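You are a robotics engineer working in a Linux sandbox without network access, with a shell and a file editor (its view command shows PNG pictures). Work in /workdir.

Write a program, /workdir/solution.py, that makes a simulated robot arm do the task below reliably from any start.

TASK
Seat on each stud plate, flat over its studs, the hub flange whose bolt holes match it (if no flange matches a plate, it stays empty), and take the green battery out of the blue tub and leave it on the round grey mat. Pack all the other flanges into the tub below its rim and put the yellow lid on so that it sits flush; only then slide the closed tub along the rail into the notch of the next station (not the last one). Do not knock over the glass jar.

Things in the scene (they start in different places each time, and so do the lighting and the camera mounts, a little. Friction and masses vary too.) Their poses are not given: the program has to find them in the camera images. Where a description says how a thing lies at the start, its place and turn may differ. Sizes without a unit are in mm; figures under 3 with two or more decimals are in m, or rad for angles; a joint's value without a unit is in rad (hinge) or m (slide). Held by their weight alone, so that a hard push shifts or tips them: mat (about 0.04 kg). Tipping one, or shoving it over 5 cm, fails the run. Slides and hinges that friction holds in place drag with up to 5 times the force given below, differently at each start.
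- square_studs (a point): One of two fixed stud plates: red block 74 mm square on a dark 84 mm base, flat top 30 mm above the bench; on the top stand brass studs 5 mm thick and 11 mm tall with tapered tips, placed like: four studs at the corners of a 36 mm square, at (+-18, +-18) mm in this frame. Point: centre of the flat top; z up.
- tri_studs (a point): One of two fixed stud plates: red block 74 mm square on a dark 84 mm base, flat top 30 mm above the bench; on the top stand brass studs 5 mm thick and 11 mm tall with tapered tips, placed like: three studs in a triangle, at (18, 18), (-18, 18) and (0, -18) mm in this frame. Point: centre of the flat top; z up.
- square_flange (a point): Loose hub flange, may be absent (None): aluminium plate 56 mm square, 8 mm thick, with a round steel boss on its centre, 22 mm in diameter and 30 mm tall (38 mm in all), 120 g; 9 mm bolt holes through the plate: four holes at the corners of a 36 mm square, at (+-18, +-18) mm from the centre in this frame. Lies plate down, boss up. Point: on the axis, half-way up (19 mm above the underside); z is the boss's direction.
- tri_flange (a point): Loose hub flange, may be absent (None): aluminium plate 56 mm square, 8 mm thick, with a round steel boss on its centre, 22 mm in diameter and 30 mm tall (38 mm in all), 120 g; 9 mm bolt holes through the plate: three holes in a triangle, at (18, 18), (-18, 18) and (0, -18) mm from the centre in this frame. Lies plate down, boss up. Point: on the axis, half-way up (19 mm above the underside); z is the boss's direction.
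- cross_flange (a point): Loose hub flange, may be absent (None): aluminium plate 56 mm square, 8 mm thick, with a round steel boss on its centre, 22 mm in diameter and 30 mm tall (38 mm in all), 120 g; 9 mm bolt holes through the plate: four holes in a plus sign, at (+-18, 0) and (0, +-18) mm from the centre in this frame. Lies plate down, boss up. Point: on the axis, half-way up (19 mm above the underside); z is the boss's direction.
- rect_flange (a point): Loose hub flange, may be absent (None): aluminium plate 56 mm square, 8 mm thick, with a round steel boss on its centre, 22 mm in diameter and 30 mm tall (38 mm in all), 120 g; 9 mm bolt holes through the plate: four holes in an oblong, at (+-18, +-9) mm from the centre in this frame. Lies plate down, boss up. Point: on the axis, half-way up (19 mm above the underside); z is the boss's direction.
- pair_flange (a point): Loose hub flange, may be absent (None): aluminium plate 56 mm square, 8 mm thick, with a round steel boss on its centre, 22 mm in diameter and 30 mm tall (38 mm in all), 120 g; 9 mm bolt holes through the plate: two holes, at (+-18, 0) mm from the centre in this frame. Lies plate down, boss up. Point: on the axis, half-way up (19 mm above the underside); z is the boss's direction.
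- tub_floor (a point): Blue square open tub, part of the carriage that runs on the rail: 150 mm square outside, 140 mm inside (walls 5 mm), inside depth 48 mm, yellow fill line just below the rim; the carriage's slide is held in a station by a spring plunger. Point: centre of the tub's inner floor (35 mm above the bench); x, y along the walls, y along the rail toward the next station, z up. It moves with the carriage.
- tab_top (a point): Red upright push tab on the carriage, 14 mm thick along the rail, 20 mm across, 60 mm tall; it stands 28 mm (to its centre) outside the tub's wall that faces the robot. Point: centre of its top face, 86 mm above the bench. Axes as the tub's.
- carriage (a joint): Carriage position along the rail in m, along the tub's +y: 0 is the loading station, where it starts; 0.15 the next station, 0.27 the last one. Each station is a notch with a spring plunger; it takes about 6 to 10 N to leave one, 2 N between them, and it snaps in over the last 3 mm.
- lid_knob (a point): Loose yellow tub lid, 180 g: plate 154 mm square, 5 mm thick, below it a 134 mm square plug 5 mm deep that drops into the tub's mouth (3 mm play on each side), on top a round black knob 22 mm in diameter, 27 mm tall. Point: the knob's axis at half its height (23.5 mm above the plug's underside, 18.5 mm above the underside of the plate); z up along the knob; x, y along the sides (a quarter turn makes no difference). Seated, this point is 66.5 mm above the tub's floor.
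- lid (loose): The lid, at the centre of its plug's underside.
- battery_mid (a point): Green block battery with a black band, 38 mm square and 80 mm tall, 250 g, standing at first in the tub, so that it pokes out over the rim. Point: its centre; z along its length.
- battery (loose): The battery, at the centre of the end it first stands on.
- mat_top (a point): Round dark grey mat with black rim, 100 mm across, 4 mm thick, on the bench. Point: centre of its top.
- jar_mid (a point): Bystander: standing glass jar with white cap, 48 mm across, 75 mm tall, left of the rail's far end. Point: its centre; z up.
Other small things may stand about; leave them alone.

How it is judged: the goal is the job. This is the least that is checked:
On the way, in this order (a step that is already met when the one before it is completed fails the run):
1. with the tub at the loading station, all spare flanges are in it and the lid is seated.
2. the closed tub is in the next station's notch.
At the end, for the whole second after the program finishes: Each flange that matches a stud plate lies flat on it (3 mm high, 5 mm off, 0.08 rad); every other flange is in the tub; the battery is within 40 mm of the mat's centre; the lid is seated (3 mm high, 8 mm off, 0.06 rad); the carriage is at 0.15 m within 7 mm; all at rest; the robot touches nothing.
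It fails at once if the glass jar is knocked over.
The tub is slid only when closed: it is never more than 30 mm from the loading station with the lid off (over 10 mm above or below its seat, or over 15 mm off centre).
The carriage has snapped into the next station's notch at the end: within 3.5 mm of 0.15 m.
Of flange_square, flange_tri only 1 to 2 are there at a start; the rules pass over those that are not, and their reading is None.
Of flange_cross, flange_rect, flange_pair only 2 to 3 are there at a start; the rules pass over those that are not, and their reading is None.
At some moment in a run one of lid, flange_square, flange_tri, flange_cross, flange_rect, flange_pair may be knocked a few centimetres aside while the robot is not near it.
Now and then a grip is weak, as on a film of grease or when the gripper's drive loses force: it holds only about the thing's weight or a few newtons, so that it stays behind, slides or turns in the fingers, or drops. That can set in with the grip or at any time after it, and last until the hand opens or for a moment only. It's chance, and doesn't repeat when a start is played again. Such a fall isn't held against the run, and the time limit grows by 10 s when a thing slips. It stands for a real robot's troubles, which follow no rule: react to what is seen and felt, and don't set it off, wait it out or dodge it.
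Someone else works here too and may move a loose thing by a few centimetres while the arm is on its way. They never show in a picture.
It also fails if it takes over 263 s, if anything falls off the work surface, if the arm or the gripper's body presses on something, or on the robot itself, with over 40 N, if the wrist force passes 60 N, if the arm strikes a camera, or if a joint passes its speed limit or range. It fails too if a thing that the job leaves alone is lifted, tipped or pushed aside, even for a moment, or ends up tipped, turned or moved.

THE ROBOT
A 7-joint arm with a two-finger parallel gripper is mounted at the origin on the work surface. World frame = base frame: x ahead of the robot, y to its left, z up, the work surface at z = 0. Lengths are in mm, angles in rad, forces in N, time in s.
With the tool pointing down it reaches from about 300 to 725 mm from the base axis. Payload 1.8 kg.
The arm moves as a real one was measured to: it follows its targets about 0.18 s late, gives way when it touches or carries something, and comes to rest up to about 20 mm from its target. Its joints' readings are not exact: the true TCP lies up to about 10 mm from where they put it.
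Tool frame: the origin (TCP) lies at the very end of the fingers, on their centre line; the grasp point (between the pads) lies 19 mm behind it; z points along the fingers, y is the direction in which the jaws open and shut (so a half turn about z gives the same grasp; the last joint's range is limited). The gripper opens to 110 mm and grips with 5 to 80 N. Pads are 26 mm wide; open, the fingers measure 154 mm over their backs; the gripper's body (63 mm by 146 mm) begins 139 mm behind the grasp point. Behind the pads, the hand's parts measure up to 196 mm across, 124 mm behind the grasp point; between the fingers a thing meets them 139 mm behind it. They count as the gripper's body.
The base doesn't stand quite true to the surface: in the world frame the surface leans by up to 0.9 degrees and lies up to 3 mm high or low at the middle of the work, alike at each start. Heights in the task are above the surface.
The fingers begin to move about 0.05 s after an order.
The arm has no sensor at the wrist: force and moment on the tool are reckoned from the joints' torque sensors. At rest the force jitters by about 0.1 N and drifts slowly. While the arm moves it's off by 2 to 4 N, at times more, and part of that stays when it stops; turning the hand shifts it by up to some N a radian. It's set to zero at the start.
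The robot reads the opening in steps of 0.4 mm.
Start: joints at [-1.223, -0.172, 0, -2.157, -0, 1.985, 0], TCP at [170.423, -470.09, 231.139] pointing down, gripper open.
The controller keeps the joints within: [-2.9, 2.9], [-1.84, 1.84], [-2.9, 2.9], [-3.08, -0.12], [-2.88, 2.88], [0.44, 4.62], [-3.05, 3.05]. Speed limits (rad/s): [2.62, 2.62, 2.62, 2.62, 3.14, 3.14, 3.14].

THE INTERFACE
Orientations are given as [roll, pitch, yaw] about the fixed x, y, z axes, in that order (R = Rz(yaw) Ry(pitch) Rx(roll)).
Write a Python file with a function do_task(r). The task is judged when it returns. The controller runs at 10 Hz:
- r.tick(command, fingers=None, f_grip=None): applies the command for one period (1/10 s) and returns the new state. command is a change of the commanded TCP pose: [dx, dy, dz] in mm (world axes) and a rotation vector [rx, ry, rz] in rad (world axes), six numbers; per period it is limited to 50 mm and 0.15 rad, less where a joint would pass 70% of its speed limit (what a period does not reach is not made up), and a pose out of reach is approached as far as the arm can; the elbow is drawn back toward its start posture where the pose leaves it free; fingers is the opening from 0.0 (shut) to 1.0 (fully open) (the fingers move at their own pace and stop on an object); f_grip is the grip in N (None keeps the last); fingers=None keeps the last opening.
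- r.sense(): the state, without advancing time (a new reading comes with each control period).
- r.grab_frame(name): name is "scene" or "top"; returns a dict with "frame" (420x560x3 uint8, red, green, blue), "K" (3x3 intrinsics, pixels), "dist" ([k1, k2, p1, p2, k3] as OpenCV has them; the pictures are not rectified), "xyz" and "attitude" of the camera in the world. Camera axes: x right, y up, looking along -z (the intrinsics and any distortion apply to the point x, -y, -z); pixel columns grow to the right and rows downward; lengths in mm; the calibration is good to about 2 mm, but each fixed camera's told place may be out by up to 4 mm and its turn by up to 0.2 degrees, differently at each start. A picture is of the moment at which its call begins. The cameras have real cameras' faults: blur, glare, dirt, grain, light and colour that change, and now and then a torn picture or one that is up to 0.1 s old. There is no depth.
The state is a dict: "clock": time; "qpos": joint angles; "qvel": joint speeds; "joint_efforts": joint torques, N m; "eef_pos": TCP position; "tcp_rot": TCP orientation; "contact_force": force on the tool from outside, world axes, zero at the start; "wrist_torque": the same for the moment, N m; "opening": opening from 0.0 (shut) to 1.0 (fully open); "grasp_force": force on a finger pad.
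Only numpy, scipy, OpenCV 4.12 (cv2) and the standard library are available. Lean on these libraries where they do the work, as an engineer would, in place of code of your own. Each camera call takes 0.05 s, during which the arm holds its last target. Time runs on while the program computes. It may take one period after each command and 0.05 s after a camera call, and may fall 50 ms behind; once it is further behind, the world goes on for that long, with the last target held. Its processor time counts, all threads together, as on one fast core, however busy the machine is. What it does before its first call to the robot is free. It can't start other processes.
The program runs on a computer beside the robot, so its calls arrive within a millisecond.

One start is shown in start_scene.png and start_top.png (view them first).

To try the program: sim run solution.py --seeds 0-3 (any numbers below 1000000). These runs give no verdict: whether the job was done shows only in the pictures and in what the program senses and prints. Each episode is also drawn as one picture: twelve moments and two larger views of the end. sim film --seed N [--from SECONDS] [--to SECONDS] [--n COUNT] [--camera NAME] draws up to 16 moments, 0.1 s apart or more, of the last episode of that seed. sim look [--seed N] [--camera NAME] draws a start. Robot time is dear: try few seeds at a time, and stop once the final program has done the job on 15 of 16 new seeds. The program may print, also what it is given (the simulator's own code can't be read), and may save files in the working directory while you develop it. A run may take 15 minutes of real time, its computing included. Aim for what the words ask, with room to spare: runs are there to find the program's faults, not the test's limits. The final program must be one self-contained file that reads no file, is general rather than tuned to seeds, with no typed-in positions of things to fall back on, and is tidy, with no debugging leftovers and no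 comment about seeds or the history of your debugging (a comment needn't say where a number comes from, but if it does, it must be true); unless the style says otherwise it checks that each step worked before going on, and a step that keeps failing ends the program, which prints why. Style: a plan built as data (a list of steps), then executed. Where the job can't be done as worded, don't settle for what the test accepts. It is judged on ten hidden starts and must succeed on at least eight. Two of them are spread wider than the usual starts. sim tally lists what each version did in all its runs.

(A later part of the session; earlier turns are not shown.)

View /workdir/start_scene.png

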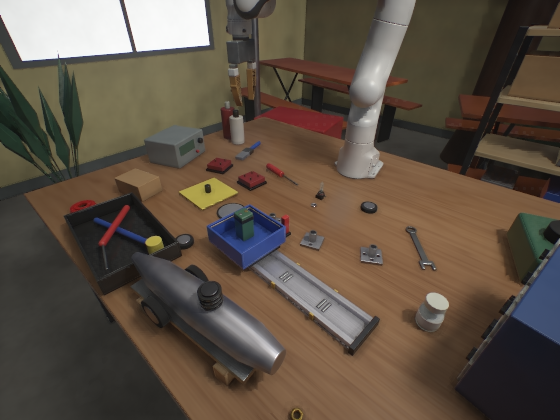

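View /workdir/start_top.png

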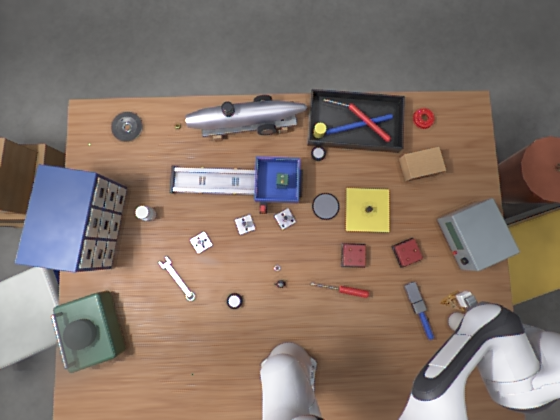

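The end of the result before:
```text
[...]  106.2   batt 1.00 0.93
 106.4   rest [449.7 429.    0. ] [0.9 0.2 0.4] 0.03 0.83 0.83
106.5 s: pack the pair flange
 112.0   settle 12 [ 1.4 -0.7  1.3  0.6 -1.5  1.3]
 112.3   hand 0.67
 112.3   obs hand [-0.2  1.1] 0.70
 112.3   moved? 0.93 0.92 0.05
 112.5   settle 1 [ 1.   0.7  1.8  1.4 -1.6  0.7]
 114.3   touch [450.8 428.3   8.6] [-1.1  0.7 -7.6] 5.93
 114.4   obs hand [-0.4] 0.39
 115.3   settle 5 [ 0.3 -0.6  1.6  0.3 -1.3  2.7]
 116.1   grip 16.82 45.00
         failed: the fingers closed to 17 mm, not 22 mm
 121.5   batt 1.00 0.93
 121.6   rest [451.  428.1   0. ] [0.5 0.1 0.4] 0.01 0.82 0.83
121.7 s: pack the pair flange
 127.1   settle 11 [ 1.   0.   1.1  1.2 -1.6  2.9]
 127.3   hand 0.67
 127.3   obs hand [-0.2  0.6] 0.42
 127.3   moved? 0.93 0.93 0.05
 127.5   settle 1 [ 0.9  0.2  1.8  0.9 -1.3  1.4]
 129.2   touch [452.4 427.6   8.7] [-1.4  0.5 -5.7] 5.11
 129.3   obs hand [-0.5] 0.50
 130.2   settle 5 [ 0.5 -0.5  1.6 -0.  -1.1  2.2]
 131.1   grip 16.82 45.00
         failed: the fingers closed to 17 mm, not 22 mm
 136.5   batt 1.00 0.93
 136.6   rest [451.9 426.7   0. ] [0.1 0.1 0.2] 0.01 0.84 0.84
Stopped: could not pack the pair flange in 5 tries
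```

```bash
cd /workdir; cat > ov.py <<'E'
import sys,pickle,cv2,numpy as np
L,S,O=pickle.load(open(f'd/r{sys.argv[1]}.pkl','rb'));t0,t1=map(float,sys.argv[2:4]);T=[];size=310
for i,P in O:
    if i>=len(S) or not t0<=S[i][0]<=t1: continue
    if len(sys.argv)>4 and len(P)>19 and len(P[0])==4 and all(len(p)==4 for p in P): continue
    px=np.vstack(P);c=(px.min(0)+px.max(0))/2;k=size/(np.ptp(px,axis=0).max()+16)
    o=cv2.warpAffine(S[i][2]['frame'],np.array([[k,0,size/2-k*c[0]],[0,k,size/2-k*c[1]]]),(size,size),flags=cv2.INTER_CUBIC)
    if len(sys.argv)>4: T.append(o.copy())
    cv2.polylines(o,[np.rint(((p-c)*k+size/2)*16).astype(np.int32) for p in P],True,(0,255,0),1,cv2.LINE_8,4);cv2.putText(o,'%.1f'%S[i][0],(3,18),0,.6,(255,255,255),2);T.append(o)
T=T[:30];T+=[T[0]*0]*(-len(T)%6);cv2.imwrite('a.png',np.vstack([np.hstack(T[i:i+6]) for i in range(0,len(T),6)])[...,::-1])
E
cat > lg.py <<'E'
import sys,pickle,numpy as np
np.set_printoptions(precision=1,suppress=True,linewidth=220)
L,S,O=pickle.load(open(f'd/r{sys.argv[1]}.pkl','rb'));t0,t1=map(float,sys.argv[2:4])
for a,l in zip(L,L[1:]):
    if t0<=l[0]<=t1: print('%.1f'%l[0],l[2],'e',l[3]*[1,1,1,1e3,1e3,1e3],'F',l[4],'%.1f %.0f'%l[5:7],'dq',(l[7]-a[7])*1e3,'c',l[8][:3])
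E
python3 ov.py 3 0 90; python3 lg.py 3 4.3 7.9;python3 lg.py 3 28.5 35
```

View /workdir/a.png

```text
4.3 [ 620.  -141.2  161.3] e [ 1.3  2.   0.2  2.9  0.9 -0.5] F [-1.4 -1.7 -1.9] 59.9 0 dq [ 54.4  28.4   6.1  28.  -11.5  -0.   39.9] c [13.1 35.6 -3.8]
4.4 [ 635.4 -107.1  157.4] e [ 0.3  1.7  0.3  2.8  3.5 -0.7] F [-0.6 -0.8 -0.9] 59.9 0 dq [ 56.2  28.4   4.7  28.5 -11.3   0.   39.7] c [11.  36.5 -3.8]
4.5 [648.9 -71.8 153.5] e [-0.6  1.3  0.4  2.5  6.4 -0.9] F [ 0.2 -1.4 -0.8] 59.9 0 dq [ 57.6  28.4   3.2  29.  -10.9  -0.   39.1] c [ 7.2 29.9 -3. ]
4.6 [659.9 -37.  149.6] e [-1.4  1.1  0.7  1.5  9.3 -0.7] F [-0.4  1.9 -1.2] 59.9 0 dq [56.7 27.2  0.9 28.2 -9.2  0.  36.5] c [-1.2 22.1 -1.2]
4.7 [667.5  -6.1 146. ] e [-1.9 -0.5  1.2 -1.5 10.2 -1.3] F [ 0.   0.6 -0.7] 59.9 0 dq [49.1 24.  -0.  25.4 -5.5 -1.8 29.5] c [ 0.4 13.7 -0.9]
4.8 [670.3  17.2 143.4] e [-0.2 -2.3  1.7 -4.8  3.5 -2.4] F [-1.4  2.  -0.7] 59.9 0 dq [ 36.6  19.1  -0.1  22.7  -2.1 -11.   20. ] c [ 3.3  4.9 -0.4]
4.9 [672.9  30.3 142.2] e [-0.5 -1.9  1.5 -6.1  2.  -2.8] F [-0.7  0.3 -2. ] 59.9 0 dq [25.  12.1 -4.9 16.2 -0.1 -5.2  9.8] c [ 2.  -1.3  0.7]
5.0 [675.6  32.6 142.1] e [-2.2  1.5  1.  -2.8  4.7 -1.8] F [-0.8  0.2 -2.3] 59.9 0 dq [ 15.9   5.2 -12.1   9.   -0.   -0.    1.3] c [-3.5 -0.8  1.7]
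5.1 [676.9  28.5 142.6] e [-3.4  6.6  0.4  3.1  6.2  3.5] F [ 0.1 -0.2 -1.4] 59.9 0 dq [  8.8   0.4 -14.4   4.2  -0.   -1.    0. ] c [-5.6  3.5  1.2]
5.2 [676.7  24.3 142.6] e [-3.2 10.8  0.4  8.   4.1  8.3] F [-0.3  0.4 -2.2] 59.9 0 dq [  5.4  -0.  -11.    2.3  -0.   -3.4  -0. ] c [-4.4  3.8  0.1]
5.3 [676.   23.8 142. ] e [-2.5 11.3  1.   9.6  1.9  9.8] F [-0.4  0.  -1.7] 59.9 0 dq [ 6.4 -0.  -7.8  0.   2.1 -1.3 -0. ] c [ 3.7  4.4 -0.8]
5.4 [675.7  27.2 141.7] e [-2.2  7.9  1.3  7.7  1.   8.7] F [-0.3 -0.8 -1.7] 59.9 0 dq [10.1 -0.4 -7.2  0.   5.7  0.   0. ] c [-0.9  2.7  0.2]
5.5 [675.4  32.  142. ] e [-1.9  3.1  1.   5.6  0.9  5.8] F [ 0.5 -0.5 -2. ] 59.9 0 dq [12.5 -1.2 -7.7  0.   6.2 -0.  -0. ] c [-1.1  0.9  0.2]
5.6 [675.3  36.1 142.6] e [-1.8 -0.9  0.4  3.8  1.4  3.9] F [ 0.3 -0.5 -1.9] 59.9 0 dq [11.6 -1.7 -7.8 -0.   6.   0.   0. ] c [ 0.  -0.7  0.2]
5.7 [675.2  37.9 143.3] e [-1.7 -2.8 -0.3  2.   1.8  2.6] F [ 0.8 -0.6 -1. ] 59.9 0 dq [ 8.6 -1.8 -8.1 -0.   6.2 -0.  -2.7] c [-0.1 -1.2 -0.1]
5.8 [675.2  37.2 143.8] e [-1.7 -2.1 -0.8  0.5  1.9  0.9] F [ 1.  -0.2 -1.1] 59.9 0 dq [ 6.1 -1.8 -9.5 -0.4  6.6 -0.  -7. ] c [-0.6 -1.  -0.3]
5.9 [674.9  35.  143.8] e [-1.4  0.1 -0.8 -0.   1.3  2.1] F [-0.5 -0.1 -2.1] 59.9 0 dq [  5.   -1.8 -10.4  -1.    5.8   0.   -5.6] c [ 0.   0.  -0.4]
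6.0 [674.3  33.1 143.6] e [-0.8  2.1 -0.6  0.3  0.2  4.4] F [-0.3  0.5 -1.6] 59.9 0 dq [  5.5  -1.5 -10.1  -1.5   4.8  -0.   -3.2] c [ 0.4  1.  -0.3]
6.1 [673.8  32.6 143.2] e [-0.3  2.6 -0.2  0.5 -1.1  5.2] F [-0.2  0.9 -1.3] 59.9 0 dq [ 6.7 -1.1 -8.9 -1.4  4.2  0.  -2.3] c [ 0.4  1.3 -0.1]
6.2 [673.3  33.6 142.9] e [ 0.2  1.6  0.1  0.3 -2.   3.8] F [-0.3  0.3 -0.9] 59.9 0 dq [ 7.8 -0.9 -7.7 -1.   4.1 -0.  -2.2] c [ 0.5  0.7 -0. ]
6.6 [670.3  42.4 144.4] e [ 3.2 -7.2 -1.4 -1.4 -1.9 -6.2] F [-0.1  0.5 -0.2] 59.9 0 dq [ 18.3  -2.5 -16.4  -1.2   7.8  -0.   -3.5] c [ 8.8 -5.6 -2.4]
6.7 [670.3  40.2 144. ] e [ 3.2 -5.1 -1.   0.1 -2.5 -4. ] F [-0.4  0.6  0.4] 59.9 0 dq [ 4.4 -0.  -8.3 -0.   2.2  0.  -1.8] c [ 3.3 -1.2 -1. ]
6.8 [670.4  36.1 143.5] e [ 3.1 -1.  -0.5  1.5 -3.3 -1.1] F [-0.7 -0.1 -0.2] 59.9 0 dq [  3.3   0.  -10.5   0.    3.3  -0.   -4.7] c [ 1.1  0.9 -0.1]
6.9 [670.4  33.1 143.2] e [ 3.1  2.  -0.2  1.1 -3.8  0.5] F [-1.3 -0.3 -1.3] 59.9 0 dq [ 2.4 -0.  -8.4  0.   4.4  0.2 -5.6] c [ 1.2  0.7 -0.4]
7.0 [670.8  32.3 143.2] e [ 2.7  2.8 -0.2  0.4 -3.1  3.1] F [-1.6 -0.1 -1.4] 59.9 0 dq [ 4.2 -0.  -6.8  0.2  3.8  1.  -1.1] c [ 0.9 -0.  -0.2]
7.1 [671.4  32.6 143.2] e [ 2.1  2.5 -0.2  2.1 -1.7  3. ] F [-1.6 -0.8 -0.9] 59.9 0 dq [ 7.8 -0.  -7.7  0.6  1.5  1.2  0. ] c [0.7 0.5 0.1]
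7.2 [671.9  33.6 143.4] e [ 1.6  1.5 -0.4  4.8 -0.5  1.1] F [-1.1 -0.9 -1.3] 59.9 0 dq [ 9.1  0.  -7.6  0.8  0.4  0.7  0. ] c [ 0.1  1.  -0. ]
7.3 [672.1  35.3 143.7] e [ 1.4 -0.2 -0.7  4.6  0.1  0.2] F [-0.9 -0.9 -1.2] 59.9 0 dq [ 6.7  0.  -5.1  1.   2.5  0.   0. ] c [ 0.3 -0.2 -0.2]
7.4 [672.4  36.6 143.9] e [ 1.1 -1.4 -0.9  2.4  0.5  1.4] F [-1.4 -1.  -1.3] 59.9 0 dq [ 4.   0.3 -3.7  1.1  4.1 -0.  -0. ] c [ 0.3 -0.8 -0.3]
7.5 [672.7  36.4 143.8] e [ 0.8 -1.3 -0.8  0.6  0.5  2. ] F [-1.3 -1.  -1.9] 59.9 0 dq [ 2.4  0.7 -4.1  1.2  3.8  0.  -2.5] c [ 0.3 -0.9 -0.3]
7.6 [673.1  35.2 143.5] e [ 0.4 -0.1 -0.5  0.   0.4  1.4] F [-0.6 -1.3 -1.5] 59.9 0 dq [ 2.   1.  -4.9  1.2  2.7 -0.  -4.2] c [ 0.1 -0.1 -0.2]
7.7 [673.4  34.  143.2] e [ 0.1  1.2 -0.2  0.1  0.1  1.3] F [-0.3 -0.5 -0.7] 59.9 0 dq [ 2.4  1.1 -5.   1.2  2.2  0.  -3.3] c [ 0.1  0.7 -0.1]
7.8 [673.6  33.6 142.8] e [-0.1  1.6  0.2  0.2 -0.2  3. ] F [-0.6 -0.6 -1.4] 59.9 0 dq [ 3.7  0.9 -5.   1.   2.1 -0.  -0.2] c [-0.   0.6  0.1]
7.9 [673.7  34.1 142.7] e [-0.2  1.   0.3  0.2 -0.3  3.5] F [-0.3 -0.5 -1.2] 59.9 0 dq [ 4.8  0.5 -4.8  0.6  2.2 -0.  -0. ] c [-0.1  0.4  0.1]
28.7 [530.9 -15.7  11.6] e [-0.  -0.  -0.   4.7 -0.4  0.8] F [-1.9 -1.9 -2.1] 18.6 45 dq [ 13.8  -0.  -15.1   2.6   2.6  -3.8   0. ] c [-0.  -0.1  3.8]
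28.8 [530.7 -15.4  11.7] e [ 0.3 -0.3  0.6  3.2 -1.8  1.5] F [-1.7 -1.  -3.5] 18.6 45 dq [ 0.3 -0.1 -0.4  0.8  2.8 -2.2 -1.7] c [-0.  -0.1 10.1]
28.9 [530.  -15.   13.7] e [ 0.9 -0.6  2.9  0.4 -6.1 -1.2] F [-1.3 -1.2 -4.7] 18.6 45 dq [  0.   -3.   -0.4   3.5   5.2 -10.8  -7.3] c [ 0.2  0.  16.8]
29.0 [530.1 -15.4  21.1] e [  0.8  -0.3   5.6  -0.3 -10.6  -0.1] F [-0.9 -0.8 -4.3] 18.6 45 dq [ -0.  -11.9  -0.6   8.    3.  -24.3  -1.9] c [ 0.5 -0.1 24.5]
29.1 [531.4 -16.   36.3] e [ -0.5   0.3   6.8   0.3 -13.1   1.9] F [-2.5 -0.2 -4.7] 18.6 45 dq [  0.  -25.2  -0.4  13.2   2.  -40.8  -0.1] c [ 0.1  0.2 25.2]
29.2 [533.7 -16.4  59.4] e [ -2.7   0.7   5.3   1.  -11.3   2.1] F [-0.4 -1.  -4.1] 18.6 45 dq [  0.2 -38.3  -0.3  17.2   3.1 -53.7  -2.4] c [-0.7  0.4 18.4]
29.3 [535.7 -16.5  85.9] e [-4.7  0.8  0.2  1.4 -4.1  1. ] F [-2.2 -1.1 -1.9] 18.6 45 dq [  0.8 -45.3  -0.6  15.8   3.8 -53.9  -3.7] c [ 2.9  3.2 10.8]
29.4 [536.7 -15.6 109.3] e [-4.8  0.4 -6.7  2.2  5.5 -2.8] F [-0.9 -0.8 -0.7] 18.6 45 dq [  2.  -41.2  -0.1  11.3   2.5 -42.7  -6.7] c [12.3  4.9 -1.6]
29.5 [539.  -12.5 124.2] e [ -2.2   0.3 -11.6   3.5  13.   -8.5] F [-2.3 -1.8 -0.8] 18.6 45 dq [  6.3 -21.1   0.   13.5   0.  -27.1 -16.3] c [18.7 11.  -5.5]
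29.6 [545.8  -5.6 129.6] e [  2.8   0.4 -12.6   3.   16.2 -11.5] F [-3.  -1.1 -0.9] 18.6 45 dq [ 12.6   8.7   0.1  25.4   0.  -13.5 -29.8] c [26.9 17.4 -5.3]
29.7 [558.9   6.4 128.8] e [  8.5   0.5 -11.1   0.2  14.1 -10.5] F [-4.1 -2.6 -2.5] 18.6 45 dq [ 16.3  39.7   4.4  50.1   0.  -12.7 -42.5] c [26.4 19.3 -1.7]
29.8 [579.6  24.  125. ] e [12.1 -0.1 -7.3 -3.7  8.8 -3.3] F [-3.  -1.6 -1.8] 18.6 45 dq [ 17.2  68.7  11.9  83.4  -2.8 -20.1 -46.4] c [22.1 14.9 -2.8]
29.9 [604.   43.7 119.9] e [11.5 -1.6 -2.2 -5.6  3.2  7.2] F [-0.5 -1.  -2.3] 18.6 45 dq [ 18.8  83.5  13.4 104.3  -8.3 -26.7 -38.1] c [15.2  9.6 -1.4]
30.0 [626.6  61.1 113.5] e [ 6.6 -4.2  4.2 -6.8 -2.1 13.2] F [-0.1  0.4 -1. ] 18.6 45 dq [ 18.1  81.8   9.  103.6  -8.9 -27.4 -28.8] c [6.3 2.6 0.5]
30.1 [643.7  71.9 107. ] e [ 0.3 -5.5 10.5 -6.9 -6.1 13.8] F [-0.6 -0.3 -2. ] 18.6 45 dq [ 13.9  65.1   2.6  81.8  -6.7 -21.  -21.4] c [-0.7 -2.8  2.2]
30.2 [654.2  75.3 102.1] e [-5.6 -4.8 14.7 -6.7 -3.  10.2] F [ 0.2  0.5 -3.3] 18.6 45 dq [  4.9  35.5  -0.   41.   -4.2  -2.6 -14.7] c [-5.4 -2.5  5. ]
30.3 [656.1  73.6 101.1] e [-6.7 -2.3 14.3 -4.6 -2.3  3.5] F [-0.9 -1.6 -3.7] 18.6 45 dq [ -0.    5.7  -2.1   6.2  -2.   -0.1 -10.8] c [-6.8 -1.4  6. ]
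30.4 [656.2  71.3 104.2] e [-6.8 -0.1 10.4 -2.8 -0.8 -1. ] F [-0.8 -1.2 -3.6] 18.6 45 dq [-0.  -5.3 -2.9  0.  -0.2 -4.  -7. ] c [-5.9 -0.1  4.6]
30.5 [654.4  69.6 110.2] e [-4.9  1.6  4.3 -0.8 -2.7  0.3] F [-2.2 -0.5 -4. ] 18.6 45 dq [ -0.  -10.7  -1.7  -0.    0.  -12.7  -0.2] c [-0.1  0.9 -0.3]
30.6 [653.3  68.9 116.8] e [-3.8  2.4 -2.3  0.5 -1.5  0.7] F [-1.9 -0.9 -2.9] 18.6 45 dq [  0.  -11.7  -0.5  -0.5  -0.  -10.   -0. ] c [ 6.1  2.  -1.4]
30.7 [653.4  68.9 120.7] e [-4.   2.3 -6.2  1.   3.4  0.3] F [-1.6 -0.5 -1.5] 18.6 45 dq [ 1.2 -8.2 -1.  -3.2  0.  -0.2  0. ] c [ 0.9  1.1 -3.1]
30.8 [652.   69.3 120.9] e [-2.6  2.  -6.3  2.2  2.4 -0.8] F [-1.3 -0.4 -1.5] 18.6 45 dq [ 2.9 -3.3 -2.1 -4.4 -0.  -0.   0. ] c [ 1.9  1.3 -5.3]
30.9 [650.1  69.7 118.2] e [-0.6  1.6 -3.6  3.6 -0.7 -2.2] F [-1.3 -0.7 -1.3] 18.6 45 dq [ 3.8 -0.1 -2.9 -6.4  0.   3.3 -0. ] c [ 0.1  1.4 -1.2]
31.0 [648.6  70.  115. ] e [ 0.8  1.2 -0.5  4.5 -1.6 -3.3] F [-1.6 -0.3 -1.7] 18.6 45 dq [ 3.1  0.  -2.5 -8.1  0.   7.1 -0. ] c [-0.6  1.3  0.3]
31.1 [647.5  70.1 113.2] e [ 1.9  1.2  1.4  5.2 -3.1 -3.8] F [-1.2 -1.1 -2.6] 18.6 45 dq [ 1.7 -0.  -1.5 -4.7 -0.   3.1  0. ] c [-0.8  0.4  2.4]
31.2 [647.4  69.8 113. ] e [ 2.1  1.4  1.5  5.8 -3.4 -3.6] F [-0.6 -0.8 -1.6] 18.6 45 dq [ 1.   0.  -1.3 -0.3  0.  -0.  -0. ] c [2.2 0.4 1. ]
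31.3 [647.5  69.4 113.1] e [ 1.9  1.8  1.5  6.  -3.3 -2.6] F [-0.9 -1.  -2.2] 18.6 45 dq [ 1.1 -0.  -1.8  0.2  0.6 -0.  -0. ] c [ 3.7  0.8 -0.2]
31.4 [647.7  69.3 113.2] e [ 1.7  2.   1.3  5.4 -2.9 -1.2] F [-1.1 -1.  -2.2] 18.6 45 dq [ 1.3  0.  -2.1  0.5  1.6 -0.  -0. ] c [-0.9  0.7 -0. ]
31.5 [647.8  69.6 113.3] e [ 1.7  1.6  1.2  4.  -2.9  0.2] F [-1.2 -0.8 -2.4] 18.6 45 dq [ 1.5 -0.  -1.8  0.3  2.4  0.   0. ] c [0.9 0.7 0.5]
31.6 [647.8  70.2 113.4] e [ 1.7  1.   1.1  2.6 -3.   1.2] F [-1.3 -1.1 -2.2] 18.6 45 dq [ 1.6  0.  -1.5  0.2  2.4 -0.  -0. ] c [0.7 0.3 0.4]
31.7 [648.1  70.9 113.8] e [ 1.4  0.3  0.8  1.5 -2.3  1.6] F [-1.3 -1.4 -2.1] 18.6 45 dq [ 1.5 -0.  -1.2  0.8  1.7 -0.   0. ] c [ 0.4 -0.   0.3]
32.1 [648.3  71.7 114.1] e [ 1.2 -0.4  0.4 -2.8 -4.1  6. ] F [-1.2 -0.9 -2.7] 18.6 45 dq [ 2.3  0.  -2.4  2.2  2.   0.  -0. ] c [-2.3 -3.9 -3.4]
32.2 [648.3  71.  114.1] e [ 1.   0.1  0.1 -1.2 -4.   5.5] F [-1.4 -1.1 -2.7] 18.6 45 dq [ 3.3 -0.  -4.  -0.   0.   0.   0. ] c [ 0.6 -0.3 -7.6]
32.3 [648.8  70.1 113.2] e [ 0.1  0.6 -0.9  0.9 -2.1  1.5] F [-1.9 -0.8 -2.5] 18.6 45 dq [ 4.7  0.4 -6.  -1.8 -0.   4.   0.4] c [-0.4  0.8 -2.3]
32.4 [649.1  69.5 110.4] e [-0.9  0.6 -1.5  2.1 -0.5 -4.1] F [-2.5 -1.8 -2.5] 18.6 45 dq [ 3.   2.3 -4.  -4.5 -0.   8.4  3.1] c [ 0.8  0.4 -0.2]
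32.5 [648.8  69.2 107.2] e [-1.   0.4 -0.2  2.7 -1.8 -7.2] F [-2.2 -1.2 -2.1] 18.6 45 dq [ 1.4  3.7 -1.8 -2.5 -0.   5.   2. ] c [-2.8 -0.1  1.5]
32.6 [648.5  69.1 105.4] e [-0.7  0.5  1.3  3.1 -2.6 -6.6] F [-2.7 -1.5 -2.4] 18.6 45 dq [ 1.   1.8 -1.1 -1.8  0.   2.7  1.5] c [-2.  -0.1  2.4]
32.7 [648.5  69.1 104.9] e [-0.7  0.5  1.7  3.3 -2.  -4.4] F [-2.4 -1.6 -2. ] 18.6 45 dq [ 1.   0.  -1.  -1.4  0.2  1.9  2.2] c [-0.6  0.1  1.9]
32.8 [648.9  69.3 105. ] e [-1.1  0.3  1.7  2.8 -0.9 -2.6] F [-2.2 -1.4 -1.6] 18.6 45 dq [ 1.  -0.  -1.1 -0.1  0.9  1.3  1.4] c [ 0.9  0.3 -2.5]
32.9 [649.2  69.5 105. ] e [-1.4  0.   1.4  2.   0.  -1.5] F [-1.9 -1.8 -1.7] 18.6 45 dq [ 1.   0.  -1.1 -0.2  1.4  1.2  0.3] c [ 1.3  0.3 -5.9]
33.0 [649.2  69.6 104.2] e [-1.4 -0.1  0.5  1.   1.  -0.5] F [-1.6 -0.9 -0.9] 18.6 45 dq [ 0.9 -0.  -1.2 -2.6  1.5  3.7  0. ] c [ 0.5  0.1 -7.2]
33.1 [648.6  69.6 101.4] e [-0.9 -0.  -0.7  0.4  2.1  0.4] F [-1.2 -0.1 -0.4] 18.6 45 dq [ 0.8  0.2 -1.3 -7.3  1.1  8.8 -0. ] c [ 0.1 -1.1 -9.4]
33.2 [647.8  69.2  96. ] e [-0.1  0.4 -1.8  0.8  3.   0.6] F [-1.7 -0.6 -1.6] 18.6 45 dq [  1.3   3.2  -1.9 -10.    0.   14.    0. ] c [ -0.7  -1.5 -10.9]
33.3 [647.1  68.8  87.3] e [ 0.7  0.7 -2.   1.4  3.3  0.8] F [-1.5 -0.6 -1.3] 18.6 45 dq [  2.3   8.   -2.9 -11.4   0.   19.6  -0. ] c [  0.5   0.2 -10. ]
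33.4 [646.2  68.6  76.4] e [ 1.6  1.  -1.4  2.   2.   0.7] F [-2.2 -2.2 -1.9] 18.6 45 dq [  2.2  12.6  -2.6 -10.2  -0.   21.4   0. ] c [ 0.6  0.4 -7.2]
33.5 [645.6  68.6  65.5] e [ 2.1  0.9  0.6  2.2 -0.7  0.6] F [-1.7 -1.2 -3. ] 18.6 45 dq [ 1.3 15.3 -1.4 -5.6  0.  18.3  0. ] c [ 0.5  0.3 -3.9]
33.6 [645.7  68.8  56.8] e [ 2.1  0.7  2.8  2.2 -2.9  0.4] F [-1.7 -1.5 -2.3] 18.6 45 dq [ 0.8 14.3 -0.8 -1.1 -0.  13.1  0. ] c [ 2.2  0.4 -0.2]
33.7 [645.9  68.9  51.7] e [ 1.8  0.7  4.   2.2 -3.8  0.3] F [-1.7 -0.2 -3.6] 18.6 45 dq [ 0.6  8.9 -0.6 -0.  -0.   8.  -0. ] c [-5.4 -0.5  6. ]
33.8 [645.7  68.8  50.8] e [ 2.1  0.7  3.2  2.4 -4.9  0.3] F [-1.4 -0.3 -2.9] 18.6 45 dq [ 0.2  1.4 -0.2  0.   0.   0.3  0. ] c [-2.2 -0.   3.3]
33.9 [646.2  68.9  51.8] e [ 1.6  0.7  1.8  2.3 -3.3  0.3] F [-1.8 -0.1 -3.3] 18.6 45 dq [ 0.  -1.5 -0.   0.1 -0.  -0.  -0. ] c [3.6 0.7 0. ]
34.0 [646.9  69.   53.3] e [ 0.8  0.6  0.4  2.1 -0.9  0.3] F [-1.7 -0.3 -2.5] 18.6 45 dq [-0.  -1.9  0.   0.4  0.  -0.   0. ] c [ 4.   0.7 -7.4]
34.1 [647.3  69.   53.7] e [ 0.4  0.6 -0.5  2.  -0.   0.3] F [-1.8 -0.2 -3.3] 18.6 45 dq [ 0.  -0.2 -0.   0.7  0.   0.  -0. ] c [-0.6  0.1 -3.6]
34.2 [647.3  69.   53.6] e [ 0.5  0.5 -1.9  2.  -0.3  0.3] F [-1.9 -0.  -2.9] 18.6 45 dq [ 0.   0.3  0.   0.  -0.   0.   0. ] c [-0.8  0.1 -3.2]
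34.3 [647.3  69.1  52.6] e [ 0.4  0.5 -3.   2.  -0.4  0.2] F [-1.2 -0.2 -2.7] 18.6 45 dq [ 0.1  1.6 -0.1 -0.   0.   1.5 -0. ] c [-1.  -0.  -0.6]
34.4 [647.5  69.2  50.8] e [ 0.2  0.3 -3.2  1.7  0.1  0.3] F [-1.3  0.2 -2.2] 18.6 45 dq [ 0.3  2.7 -0.3 -0.8  0.2  4.1  0. ] c [ 0.4  0.2 -2.3]
34.5 [647.3  69.3  48.8] e [ 0.4  0.2 -3.1  1.4 -0.2  0.6] F [-1.4  0.1 -2.5] 18.6 45 dq [ 0.4  2.8 -0.4 -1.3  0.5  3.8  0. ] c [ 0.5  0.1 -2.4]
34.6 [647.3  69.4  47. ] e [ 0.4  0.1 -3.3  1.  -0.6  1. ] F [-2.5 -0.9  1.5] 18.6 45 dq [ 0.4  2.9 -0.4 -0.3  0.6  2.9 -0. ] c [-0.   0.  -1.8]
34.7 [647.9  69.5  47.1] e [-0.2  0.  -5.5  0.9  1.1  1.1] F [-1.8 -0.5 -0.1] 18.6 45 dq [ 0.4  0.  -0.5 -0.   0.2  1.7  0. ] c [-0.1 -0.  -1.9]
34.8 [648.1  69.5  47.1] e [-0.3  0.  -7.4  0.8  1.7  1.3] F [-1.9 -0.5  1. ] 18.6 45 dq [ 0.4  0.  -0.5 -0.3  0.3  1.   0. ] c [ 0.1  0.  -2.1]
34.9 [648.2  69.5  47. ] e [-0.5  0.  -9.4  0.7  2.1  1.5] F [-2.  -0.6  1.9] 18.6 45 dq [ 0.4  0.  -0.5 -0.2  0.3  0.7 -0. ] c [ 0.  0. -2.]
```

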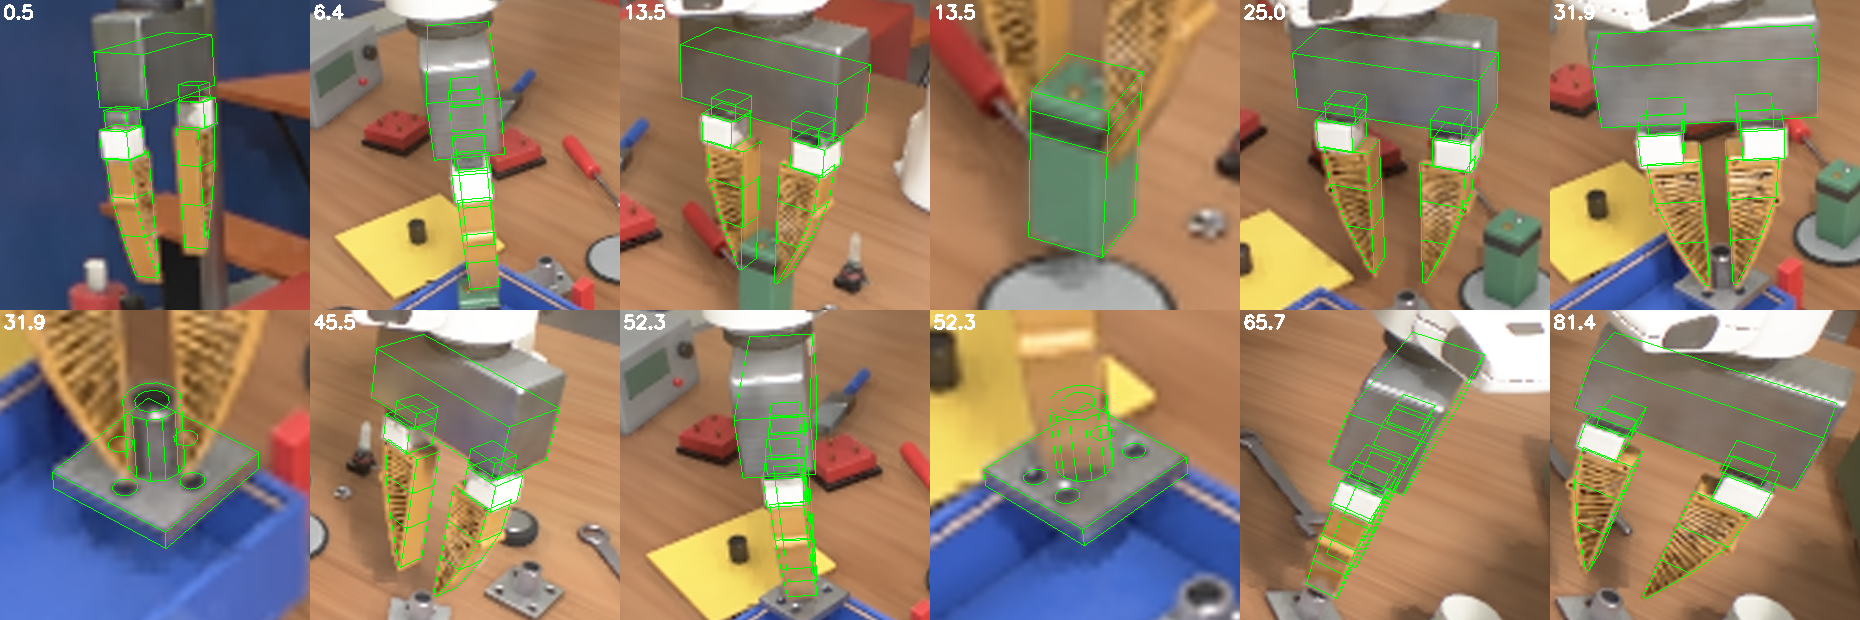

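```bash
cd /workdir; python3 lg.py 3 46.5 49.8 | cut -c1-175;python3 lg.py 3 54.2 56.5| cut -c1-175; cat > t9.py <<'E'
import pickle,numpy as np
np.set_printoptions(precision=2,suppress=True)
L,S,O=pickle.load(open('d/r3.pkl','rb'))
t=np.array([l[0] for l in L]);P=np.array([l[2] for l in L]);C=np.array([l[8][:3] for l in L])
for ax in range(3):
    A=[];B=[]
    for i in range(8,len(L)):
        if t[i]-t[i-8]<.81:
            r=P[i]*[1,1,0];r/=np.linalg.norm(r);u=[r,np.cross([0,0,1],r),np.array([0,0,1])][ax]
            A.append(C[i-7:i+1][::-1]@u);B.append((P[i]-P[i-1])@u)
    for n in(6,8):
      x=np.linalg.lstsq(np.array(A)[:,:n],np.array(B),rcond=None)[0];print(ax,x,x.sum(),x@np.arange(n),np.std(np.array(A)[:,:n]@x-B))
E
python3 t9.py
```

```text
46.6 [458.7 210.7  22.3] e [ 2.2  0.1  1.7 -2.3 -5.1 -0.8] F [-0.3  0.1 -1.6] 44.2 0 dq [ 6.9 22.2 -8.3 -1.  -4.9 21.1  2.8] c [ 0.5 -0.1 -1.5]
46.7 [458.6 210.3  15.4] e [ 2.3  0.6  3.9 -1.  -7.1 -0.5] F [-0.1 -1.4 -0.4] 44.2 0 dq [ 6.5 15.9 -7.6 -0.  -3.6 13.5  2.2] c [ 0.6  0.2 -2. ]
46.8 [458.8 210.   11.8] e [ 2.1  0.8  5.1  0.  -7.  -0.2] F [-0.9 -0.5 -0.9] 44.2 0 dq [ 6.5  8.2 -6.7 -0.  -2.3  7.9  2.1] c [ 0.3  0.1 -2.1]
46.9 [459.6 210.4  10.5] e [ 1.2  0.5  4.5  0.3 -4.2 -0. ] F [-0.1 -1.1 -0.8] 44.2 0 dq [ 6.5  3.4 -6.1 -0.  -1.8  5.9  2.1] c [ 0.2  0.1 -2. ]
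47.0 [460.6 210.8  10. ] e [ 0.2  0.   3.   0.3 -0.9 -0. ] F [-1.  -0.4 -0.3] 44.2 0 dq [ 6.4  1.8 -5.7  0.  -1.2  4.9  1.8] c [-0.2 -0.1 -2.1]
47.1 [461.  211.    9.5] e [-0.1 -0.2  1.5  0.7  0.5 -0.1] F [-1.5 -0.2  2.2] 44.2 2 dq [ 5.9  1.2 -5.4  0.  -0.3  2.5  0.7] c [-0.2 -0.1 -2. ]
47.2 [461.4 211.1   9.5] e [-0.5 -0.2 -0.5  1.1  1.8 -0.4] F [-1.4 -0.6  1.8] 44.2 1 dq [ 5.2  0.  -4.9 -0.   0.   1.2  0.1] c [ 0.  0. -2.]
47.3 [461.8 211.2   9.4] e [-1.  -0.3 -2.4  1.2  3.2 -0.7] F [-2.  -1.1  3.3] 44.2 2 dq [ 4.8  0.5 -4.7 -0.   0.   1.9 -0. ] c [ 0. -0. -2.]
47.4 [462.3 211.2   9.3] e [-1.4 -0.4 -4.3  1.4  4.7 -0.9] F [-2.7 -1.2  4. ] 44.2 3 dq [ 4.4  0.4 -4.3 -0.   0.   1.8  0. ] c [ 2.   0.9 -1.6]
47.6 [462.  210.6   8.3] e [ 0.6  0.7  0.9  3.6  5.9 -1.2] F [-2.9 -1.3  4.7] 44.2 3 dq [ 7.   0.3 -6.6  0.2 -0.   1.2 -0. ] c [-3.6 -0.3  8. ]
47.7 [462.9 210.8   8.8] e [-0.5  0.4  0.6  3.1  7.3 -1. ] F [-1.6 -1.3 -0.1] 44.2 0 dq [ 0.5  0.  -0.8  1.4  0.  -0.   0. ] c [-8.8 -3.7  2.7]
47.8 [462.8 210.7   8.9] e [-1.   0.4  1.7  2.4  6.4  0.9] F [-1.2 -1.1 -0.6] 44.2 0 dq [-0.  -0.2 -0.5  0.1  2.1 -0.8 -0.4] c [-1.1 -0.2  0.1]
47.9 [462.  210.3   9. ] e [-1.   0.6  2.7  1.8  3.3  1.4] F [-0.4 -0.1 -0.7] 44.2 0 dq [ 0.  -0.8 -0.8  0.   3.9 -3.2 -3.5] c [ 3.   1.8 -0.5]
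48.0 [461.8 210.    9. ] e [-1.   0.9  3.   1.4  2.2  2.8] F [-0.6  0.1 -1.1] 44.2 0 dq [ 1.4 -0.2 -2.1 -0.   2.2 -0.9 -1.1] c [-0.9  0.1  1.9]
48.1 [461.7 210.1   9. ] e [-0.8  0.8  3.   1.3  2.   3.6] F [-0.6 -0.1 -1.5] 44.2 0 dq [ 3.1 -0.2 -2.8  0.   1.5 -0.3 -0.1] c [-0.9  0.2  1.1]
48.2 [461.  210.2   9.3] e [-0.1  0.7  2.7  1.6  0.2  2.7] F [-0.6 -0.4 -1.9] 44.2 0 dq [ 3.3 -1.2 -2.7  0.   2.1 -2.8 -2. ] c [0.1 0.4 0.4]
48.3 [460.4 210.5  10. ] e [ 0.5  0.4  2.   1.4 -1.1  1.1] F [-0.  -0.3 -1.8] 44.2 0 dq [ 3.3 -1.8 -2.5  0.   2.5 -2.8 -2.8] c [0.3 0.2 0.7]
48.4 [460.4 210.8  10.8] e [ 0.5  0.1  1.2  0.9 -0.8  0.3] F [-0.1  0.4 -1.1] 44.2 0 dq [ 3.2 -1.8 -2.7 -0.   1.9 -1.2 -1.8] c [0.3 0.  0.4]
49.3 [460.9 210.6  12.1] e [-0.   0.  -0.   1.1  0.7  0.4] F [-0.8  0.5 -1.4] 18.6 45 dq [ 24.   -3.4 -23.9  -0.    7.1  -1.6  -5.2] c [0.4 0.2 3.9]
49.4 [460.5 210.5  12.3] e [ 0.4  0.1  0.6  1.1 -0.6  0.3] F [-0.4  0.6 -1.9] 18.6 45 dq [ 2.  -0.7 -2.   0.   1.7 -1.8 -1.4] c [ 0.1  0.2 10.1]
49.5 [459.1 209.9  14.3] e [ 1.7  0.7  2.9  2.1 -4.6  0.3] F [-0.3  0.  -3.5] 18.6 45 dq [ 1.6 -5.4 -1.7  0.3  2.8 -9.7 -2.5] c [ 0.1  0.  16.8]
49.6 [458.3 209.3  21.7] e [ 2.6  1.3  5.6  4.1 -9.1  0.3] F [-0.6 -0.5 -4.4] 18.6 45 dq [  1.4 -15.2  -1.5   4.6   3.1 -24.7  -2.5] c [ 1.   0.5 24.4]
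49.7 [459.2 209.3  37. ] e [  1.7   1.3   6.7   6.  -11.7   0.6] F [-0.8 -0.1 -4.1] 18.6 45 dq [  1.4 -28.1  -1.4  12.1   3.4 -43.2  -2.5] c [ 1.   0.7 25.2]
49.8 [461.7 210.1  60.1] e [-0.8  0.5  5.   6.2 -9.8  0.8] F [-0.2 -0.4 -3.9] 18.6 45 dq [  1.6 -40.1  -1.4  18.6   3.8 -56.9  -2.6] c [-0.2  0.5 18.3]
54.2 [650.7   6.5  52.7] e [ 0.7 -0.7  2.4 -2.6 -4.4  0. ] F [-0.6 -1.3 -1. ] 18.2 23 dq [-0.7  0.4  0.8 -0.1 -0.1  0.4  0. ] c [-1.  -0.4  2.2]
54.3 [651.1   6.2  53.6] e [ 0.3 -0.5  1.2 -2.  -3.  -0.5] F [-0.2 -0.8 -1.2] 18.2 23 dq [-0.6 -1.4  0.5 -0.  -1.1  0.  -0. ] c [ 3.1 -0.4 -4.7]
54.4 [651.5   5.9  54.2] e [-0.1 -0.1  0.2 -1.1 -1.8 -1.3] F [-0.2 -0.6 -1. ] 18.2 23 dq [-0.8 -0.9  0.7 -0.  -1.6  0.4 -0. ] c [ 2.6 -0.2 -5.1]
54.5 [651.7   5.6  54.1] e [-0.3  0.2 -1.3 -0.4 -0.9 -2.1] F [-0.1 -0.5 -1.4] 18.2 23 dq [-1.1  0.   1.  -0.4 -1.5  1.3  0. ] c [-0.5  0.1 -2.4]
54.6 [651.7   5.5  53.5] e [-0.3  0.3 -2.7 -0.1 -0.8 -1.9] F [-0.4 -0.5 -0.8] 18.2 23 dq [-1.1  0.6  1.2 -0.9 -1.   1.6  0.8] c [-0.3  0.1 -1.6]
54.7 [651.4   5.5  52. ] e [ 0.   0.2 -3.2  0.1 -1.1 -1.1] F [-0.4 -0.6 -1.1] 18.2 23 dq [-0.8  1.6  1.2 -1.6 -0.8  2.9  1.5] c [-0.1  0.1 -1.6]
54.8 [651.2   5.6  49.9] e [ 0.2  0.1 -3.1  0.3 -0.6 -0.4] F [-1.  -1.1 -1.6] 18.2 23 dq [-0.7  2.   1.2 -2.5 -0.7  5.1  1.4] c [ 0.3  0.  -2.3]
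54.9 [651.1   5.7  47.7] e [ 0.3  0.  -3.   0.4 -0.3 -0.1] F [-0.5 -1.5 -1.9] 18.2 23 dq [-0.8  2.5  1.2 -2.3 -0.6  5.1  0.9] c [ 0.   0.1 -2. ]
55.0 [651.1   5.7  46.5] e [ 0.3  0.1 -3.8  0.4 -0.3  0. ] F [-1.7 -0.9  0.4] 18.2 23 dq [-1.   1.7  1.1 -0.6 -0.5  2.5  0.3] c [ 0.1  0.  -1.9]
55.1 [651.3   5.7  46.5] e [ 0.1  0.  -5.7 -0.1  0.5  0.3] F [-1.5 -0.7  0.8] 18.2 23 dq [-1.2  0.   1.2 -0.2 -0.   1.   0.1] c [ 0.1  0.1 -2. ]
55.2 [651.6   5.7  46.4] e [-0.1  0.  -7.6 -0.5  1.3  0.4] F [-1.3 -0.6  1.4] 18.2 23 dq [-1.2 -0.   1.2 -0.5 -0.3  1.3  0.2] c [-0.1  0.  -2. ]
55.3 [651.7   5.6  45.9] e [-0.2  0.1 -9.1 -0.4  2.1  0.4] F [-1.6 -0.9  2.1] 18.2 23 dq [-1.   0.4  1.  -1.  -0.7  2.2  0.3] c [-0.1 -0.  -2. ]
55.4 [651.8   5.5  44.7] e [-0.4  0.3 -9.9 -0.   2.8  0.4] F [-2.  -0.5  1.4] 18.6 23 dq [-0.8  1.6  0.8 -1.  -0.8  3.4  0.4] c [ 0.  0. -2.]
55.5 [652.    5.3  43. ] e [ -0.6   0.4 -10.2   0.3   3.1   0.4] F [-2.8 -0.9  4.3] 18.6 24 dq [-0.8  2.8  0.8 -0.4 -0.7  3.5  0.3] c [-0.2  0.2 -2. ]
55.6 [652.    5.3  42.8] e [ -0.6   0.5 -12.    0.3   3.2   0.4] F [-3.3 -1.   4.9] 18.6 23 dq [-0.8  0.4  0.8 -0.  -0.4  0.5  0.2] c [-0.   0.1 -2. ]
56.2 [652.4   5.2  43.5] e [ 0.  -0.   0.   0.5  4.2 -0.2] F [-1.7 -1.   0.2] 30.5 1 dq [-3.7 -1.1  4.   0.  -2.7  0.   1.1] c [-4.1  0.1  9.3]
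56.3 [653.    5.4  44.2] e [-0.6 -0.2  0.1  0.1  5.2 -0.3] F [-1.2 -1.3 -2.3] 30.5 0 dq [-0.7 -0.2  0.9  1.6 -0.  -0.7  0. ] c [-1.6 -0.1 12.6]
56.4 [653.1   6.   48.1] e [-0.7 -0.9  0.6 -0.7  1.2 -0.9] F [-0.5 -0.9 -3.4] 30.5 0 dq [ -0.5  -2.1   1.2   8.9   0.  -14.9   0.1] c [ 2.5 -0.5 13.1]
0 [0.1  0.27 0.21 0.23 0.16 0.  ] 0.9725248345614232 2.03821851584895 1.1798876805299439
0 [ 0.1   0.25  0.19  0.26  0.14  0.08  0.07 -0.13] 0.9585747125759243 1.899904869994747 1.134864017408511
1 [-0.03  0.23  0.54  0.32  0.21 -0.27] 1.0012787509994319 1.768653293222957 0.7657587560997805
1 [-0.06  0.31  0.47  0.36  0.05 -0.02 -0.06 -0.06] 0.9970369661104909 1.6696106868596632 0.6902754573703274
2 [-0.09  0.24  0.35  0.33  0.27 -0.09] 1.0042312663784576 2.5380378461649733 0.8749482009258843
2 [-0.05  0.23  0.36  0.32  0.19  0.04 -0.03 -0.06] 0.9996866609003733 2.2819019174402486 0.8348932186000293
```

```bash
cd /workdir; python3 - <<'E'
import pickle,numpy as np,cv2
L,S,O=pickle.load(open('d/r3.pkl','rb'))
print([(round(l[0],1),round(l[5],1),round(l[6])) for l in L if l[6]>8][::2])
T=[]
for t,n,f in S:
    if n=='scene' and (31.5<t<32.5 or 52<t<53): T.append(cv2.resize(f['frame'][130:240,195:305],None,fx=8,fy=8,interpolation=cv2.INTER_CUBIC))
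cv2.imwrite('a.png',np.hstack(T)[...,::-1])
E
sim film --seed 3 --from 48.4 --to 56 --n 4; sim tally
```

View /workdir/a.png

```text
[(10.1, 35.7, 45), (10.3, 35.7, 45), (10.5, 35.7, 45), (10.7, 35.7, 45), (10.9, 35.7, 45), (11.1, 35.7, 45), (11.3, 35.7, 45), (11.5, 35.7, 45), (11.7, 35.7, 45), (11.9, 35.7, 45), (12.1, 35.7, 45), (12.3, 35.7, 45), (12.5, 35.7, 45), (12.7, 35.7, 45), (12.9, 35.7, 45), (13.1, 35.7, 45), (13.3, 35.7, 45), (13.7, 35.7, 45), (13.9, 35.7, 45), (14.1, 35.7, 45), (14.3, 35.7, 45), (14.5, 35.7, 45), (14.7, 35.7, 45), (14.9, 35.7, 45), (15.1, 35.7, 45), (15.3, 35.7, 45), (15.5, 35.7, 45), (15.7, 35.7, 45), (28.7, 18.6, 45), (28.9, 18.6, 45), (29.1, 18.6, 45), (29.3, 18.6, 45), (29.5, 18.6, 45), (29.7, 18.6, 45), (29.9, 18.6, 45), (30.1, 18.6, 45), (30.3, 18.6, 45), (30.5, 18.6, 45), (30.7, 18.6, 45), (30.9, 18.6, 45), (31.1, 18.6, 45), (31.3, 18.6, 45), (31.5, 18.6, 45), (31.7, 18.6, 45), (32.2, 18.6, 45), (32.4, 18.6, 45), (32.6, 18.6, 45), (32.8, 18.6, 45), (33.0, 18.6, 45), (33.2, 18.6, 45), (33.4, 18.6, 45), (33.6, 18.6, 45), (33.8, 18.6, 45), (34.0, 18.6, 45), (34.2, 18.6, 45), (34.4, 18.6, 45), (34.6, 18.6, 45), (34.8, 18.6, 45), (49.3, 18.6, 45), (49.5, 18.6, 45), (49.7, 18.6, 45), (49.9, 18.6, 45), (50.1, 18.6, 45), (50.3, 18.6, 45), (50.5, 18.6, 45), (50.7, 18.6, 45), (50.9, 18.6, 45), (51.1, 18.6, 45), (51.3, 18.6, 45), (51.5, 18.6, 45), (51.7, 18.6, 45), (51.9, 18.6, 45), (52.1, 18.2, 24), (52.5, 18.2, 23), (52.7, 18.2, 23), (52.9, 18.2, 23), (53.1, 18.2, 23), (53.3, 18.2, 23), (53.5, 18.2, 23), (53.7, 18.2, 23), (53.9, 18.2, 23), (54.1, 18.2, 23), (54.3, 18.2, 23), (54.5, 18.2, 23), (54.7, 18.2, 23), (54.9, 18.2, 23), (55.1, 18.2, 23), (55.3, 18.2, 23), (55.5, 18.6, 24)]
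picture: /workdir/pics/part_0_3.png
version 1, cap.py: 6 runs, on seeds 0-5; peak wrist force 0 N, highest fall 0 mm, largest shift of a thing to be left alone 0 mm
version 2, e1.py: 1 runs, on seeds 0; peak wrist force 1 N, highest fall 0 mm, largest shift of a thing to be left alone 0 mm
version 3, e2.py: 1 runs, on seeds 3; peak wrist force 2 N, highest fall 0 mm, largest shift of a thing to be left alone 0 mm
version 4, e2.py: 1 runs, on seeds 3; peak wrist force 2 N, highest fall 0 mm, largest shift of a thing to be left alone 0 mm
version 5, cap.py: 16 runs, on seeds 6-21; peak wrist force 0 N, highest fall 0 mm, largest shift of a thing to be left alone 0 mm
version 6, dev.py: 1 runs, on seeds 3; peak wrist force 7 N, highest fall 0 mm, largest shift of a thing to be left alone 0 mm
The program as it stands hasn't run.
```

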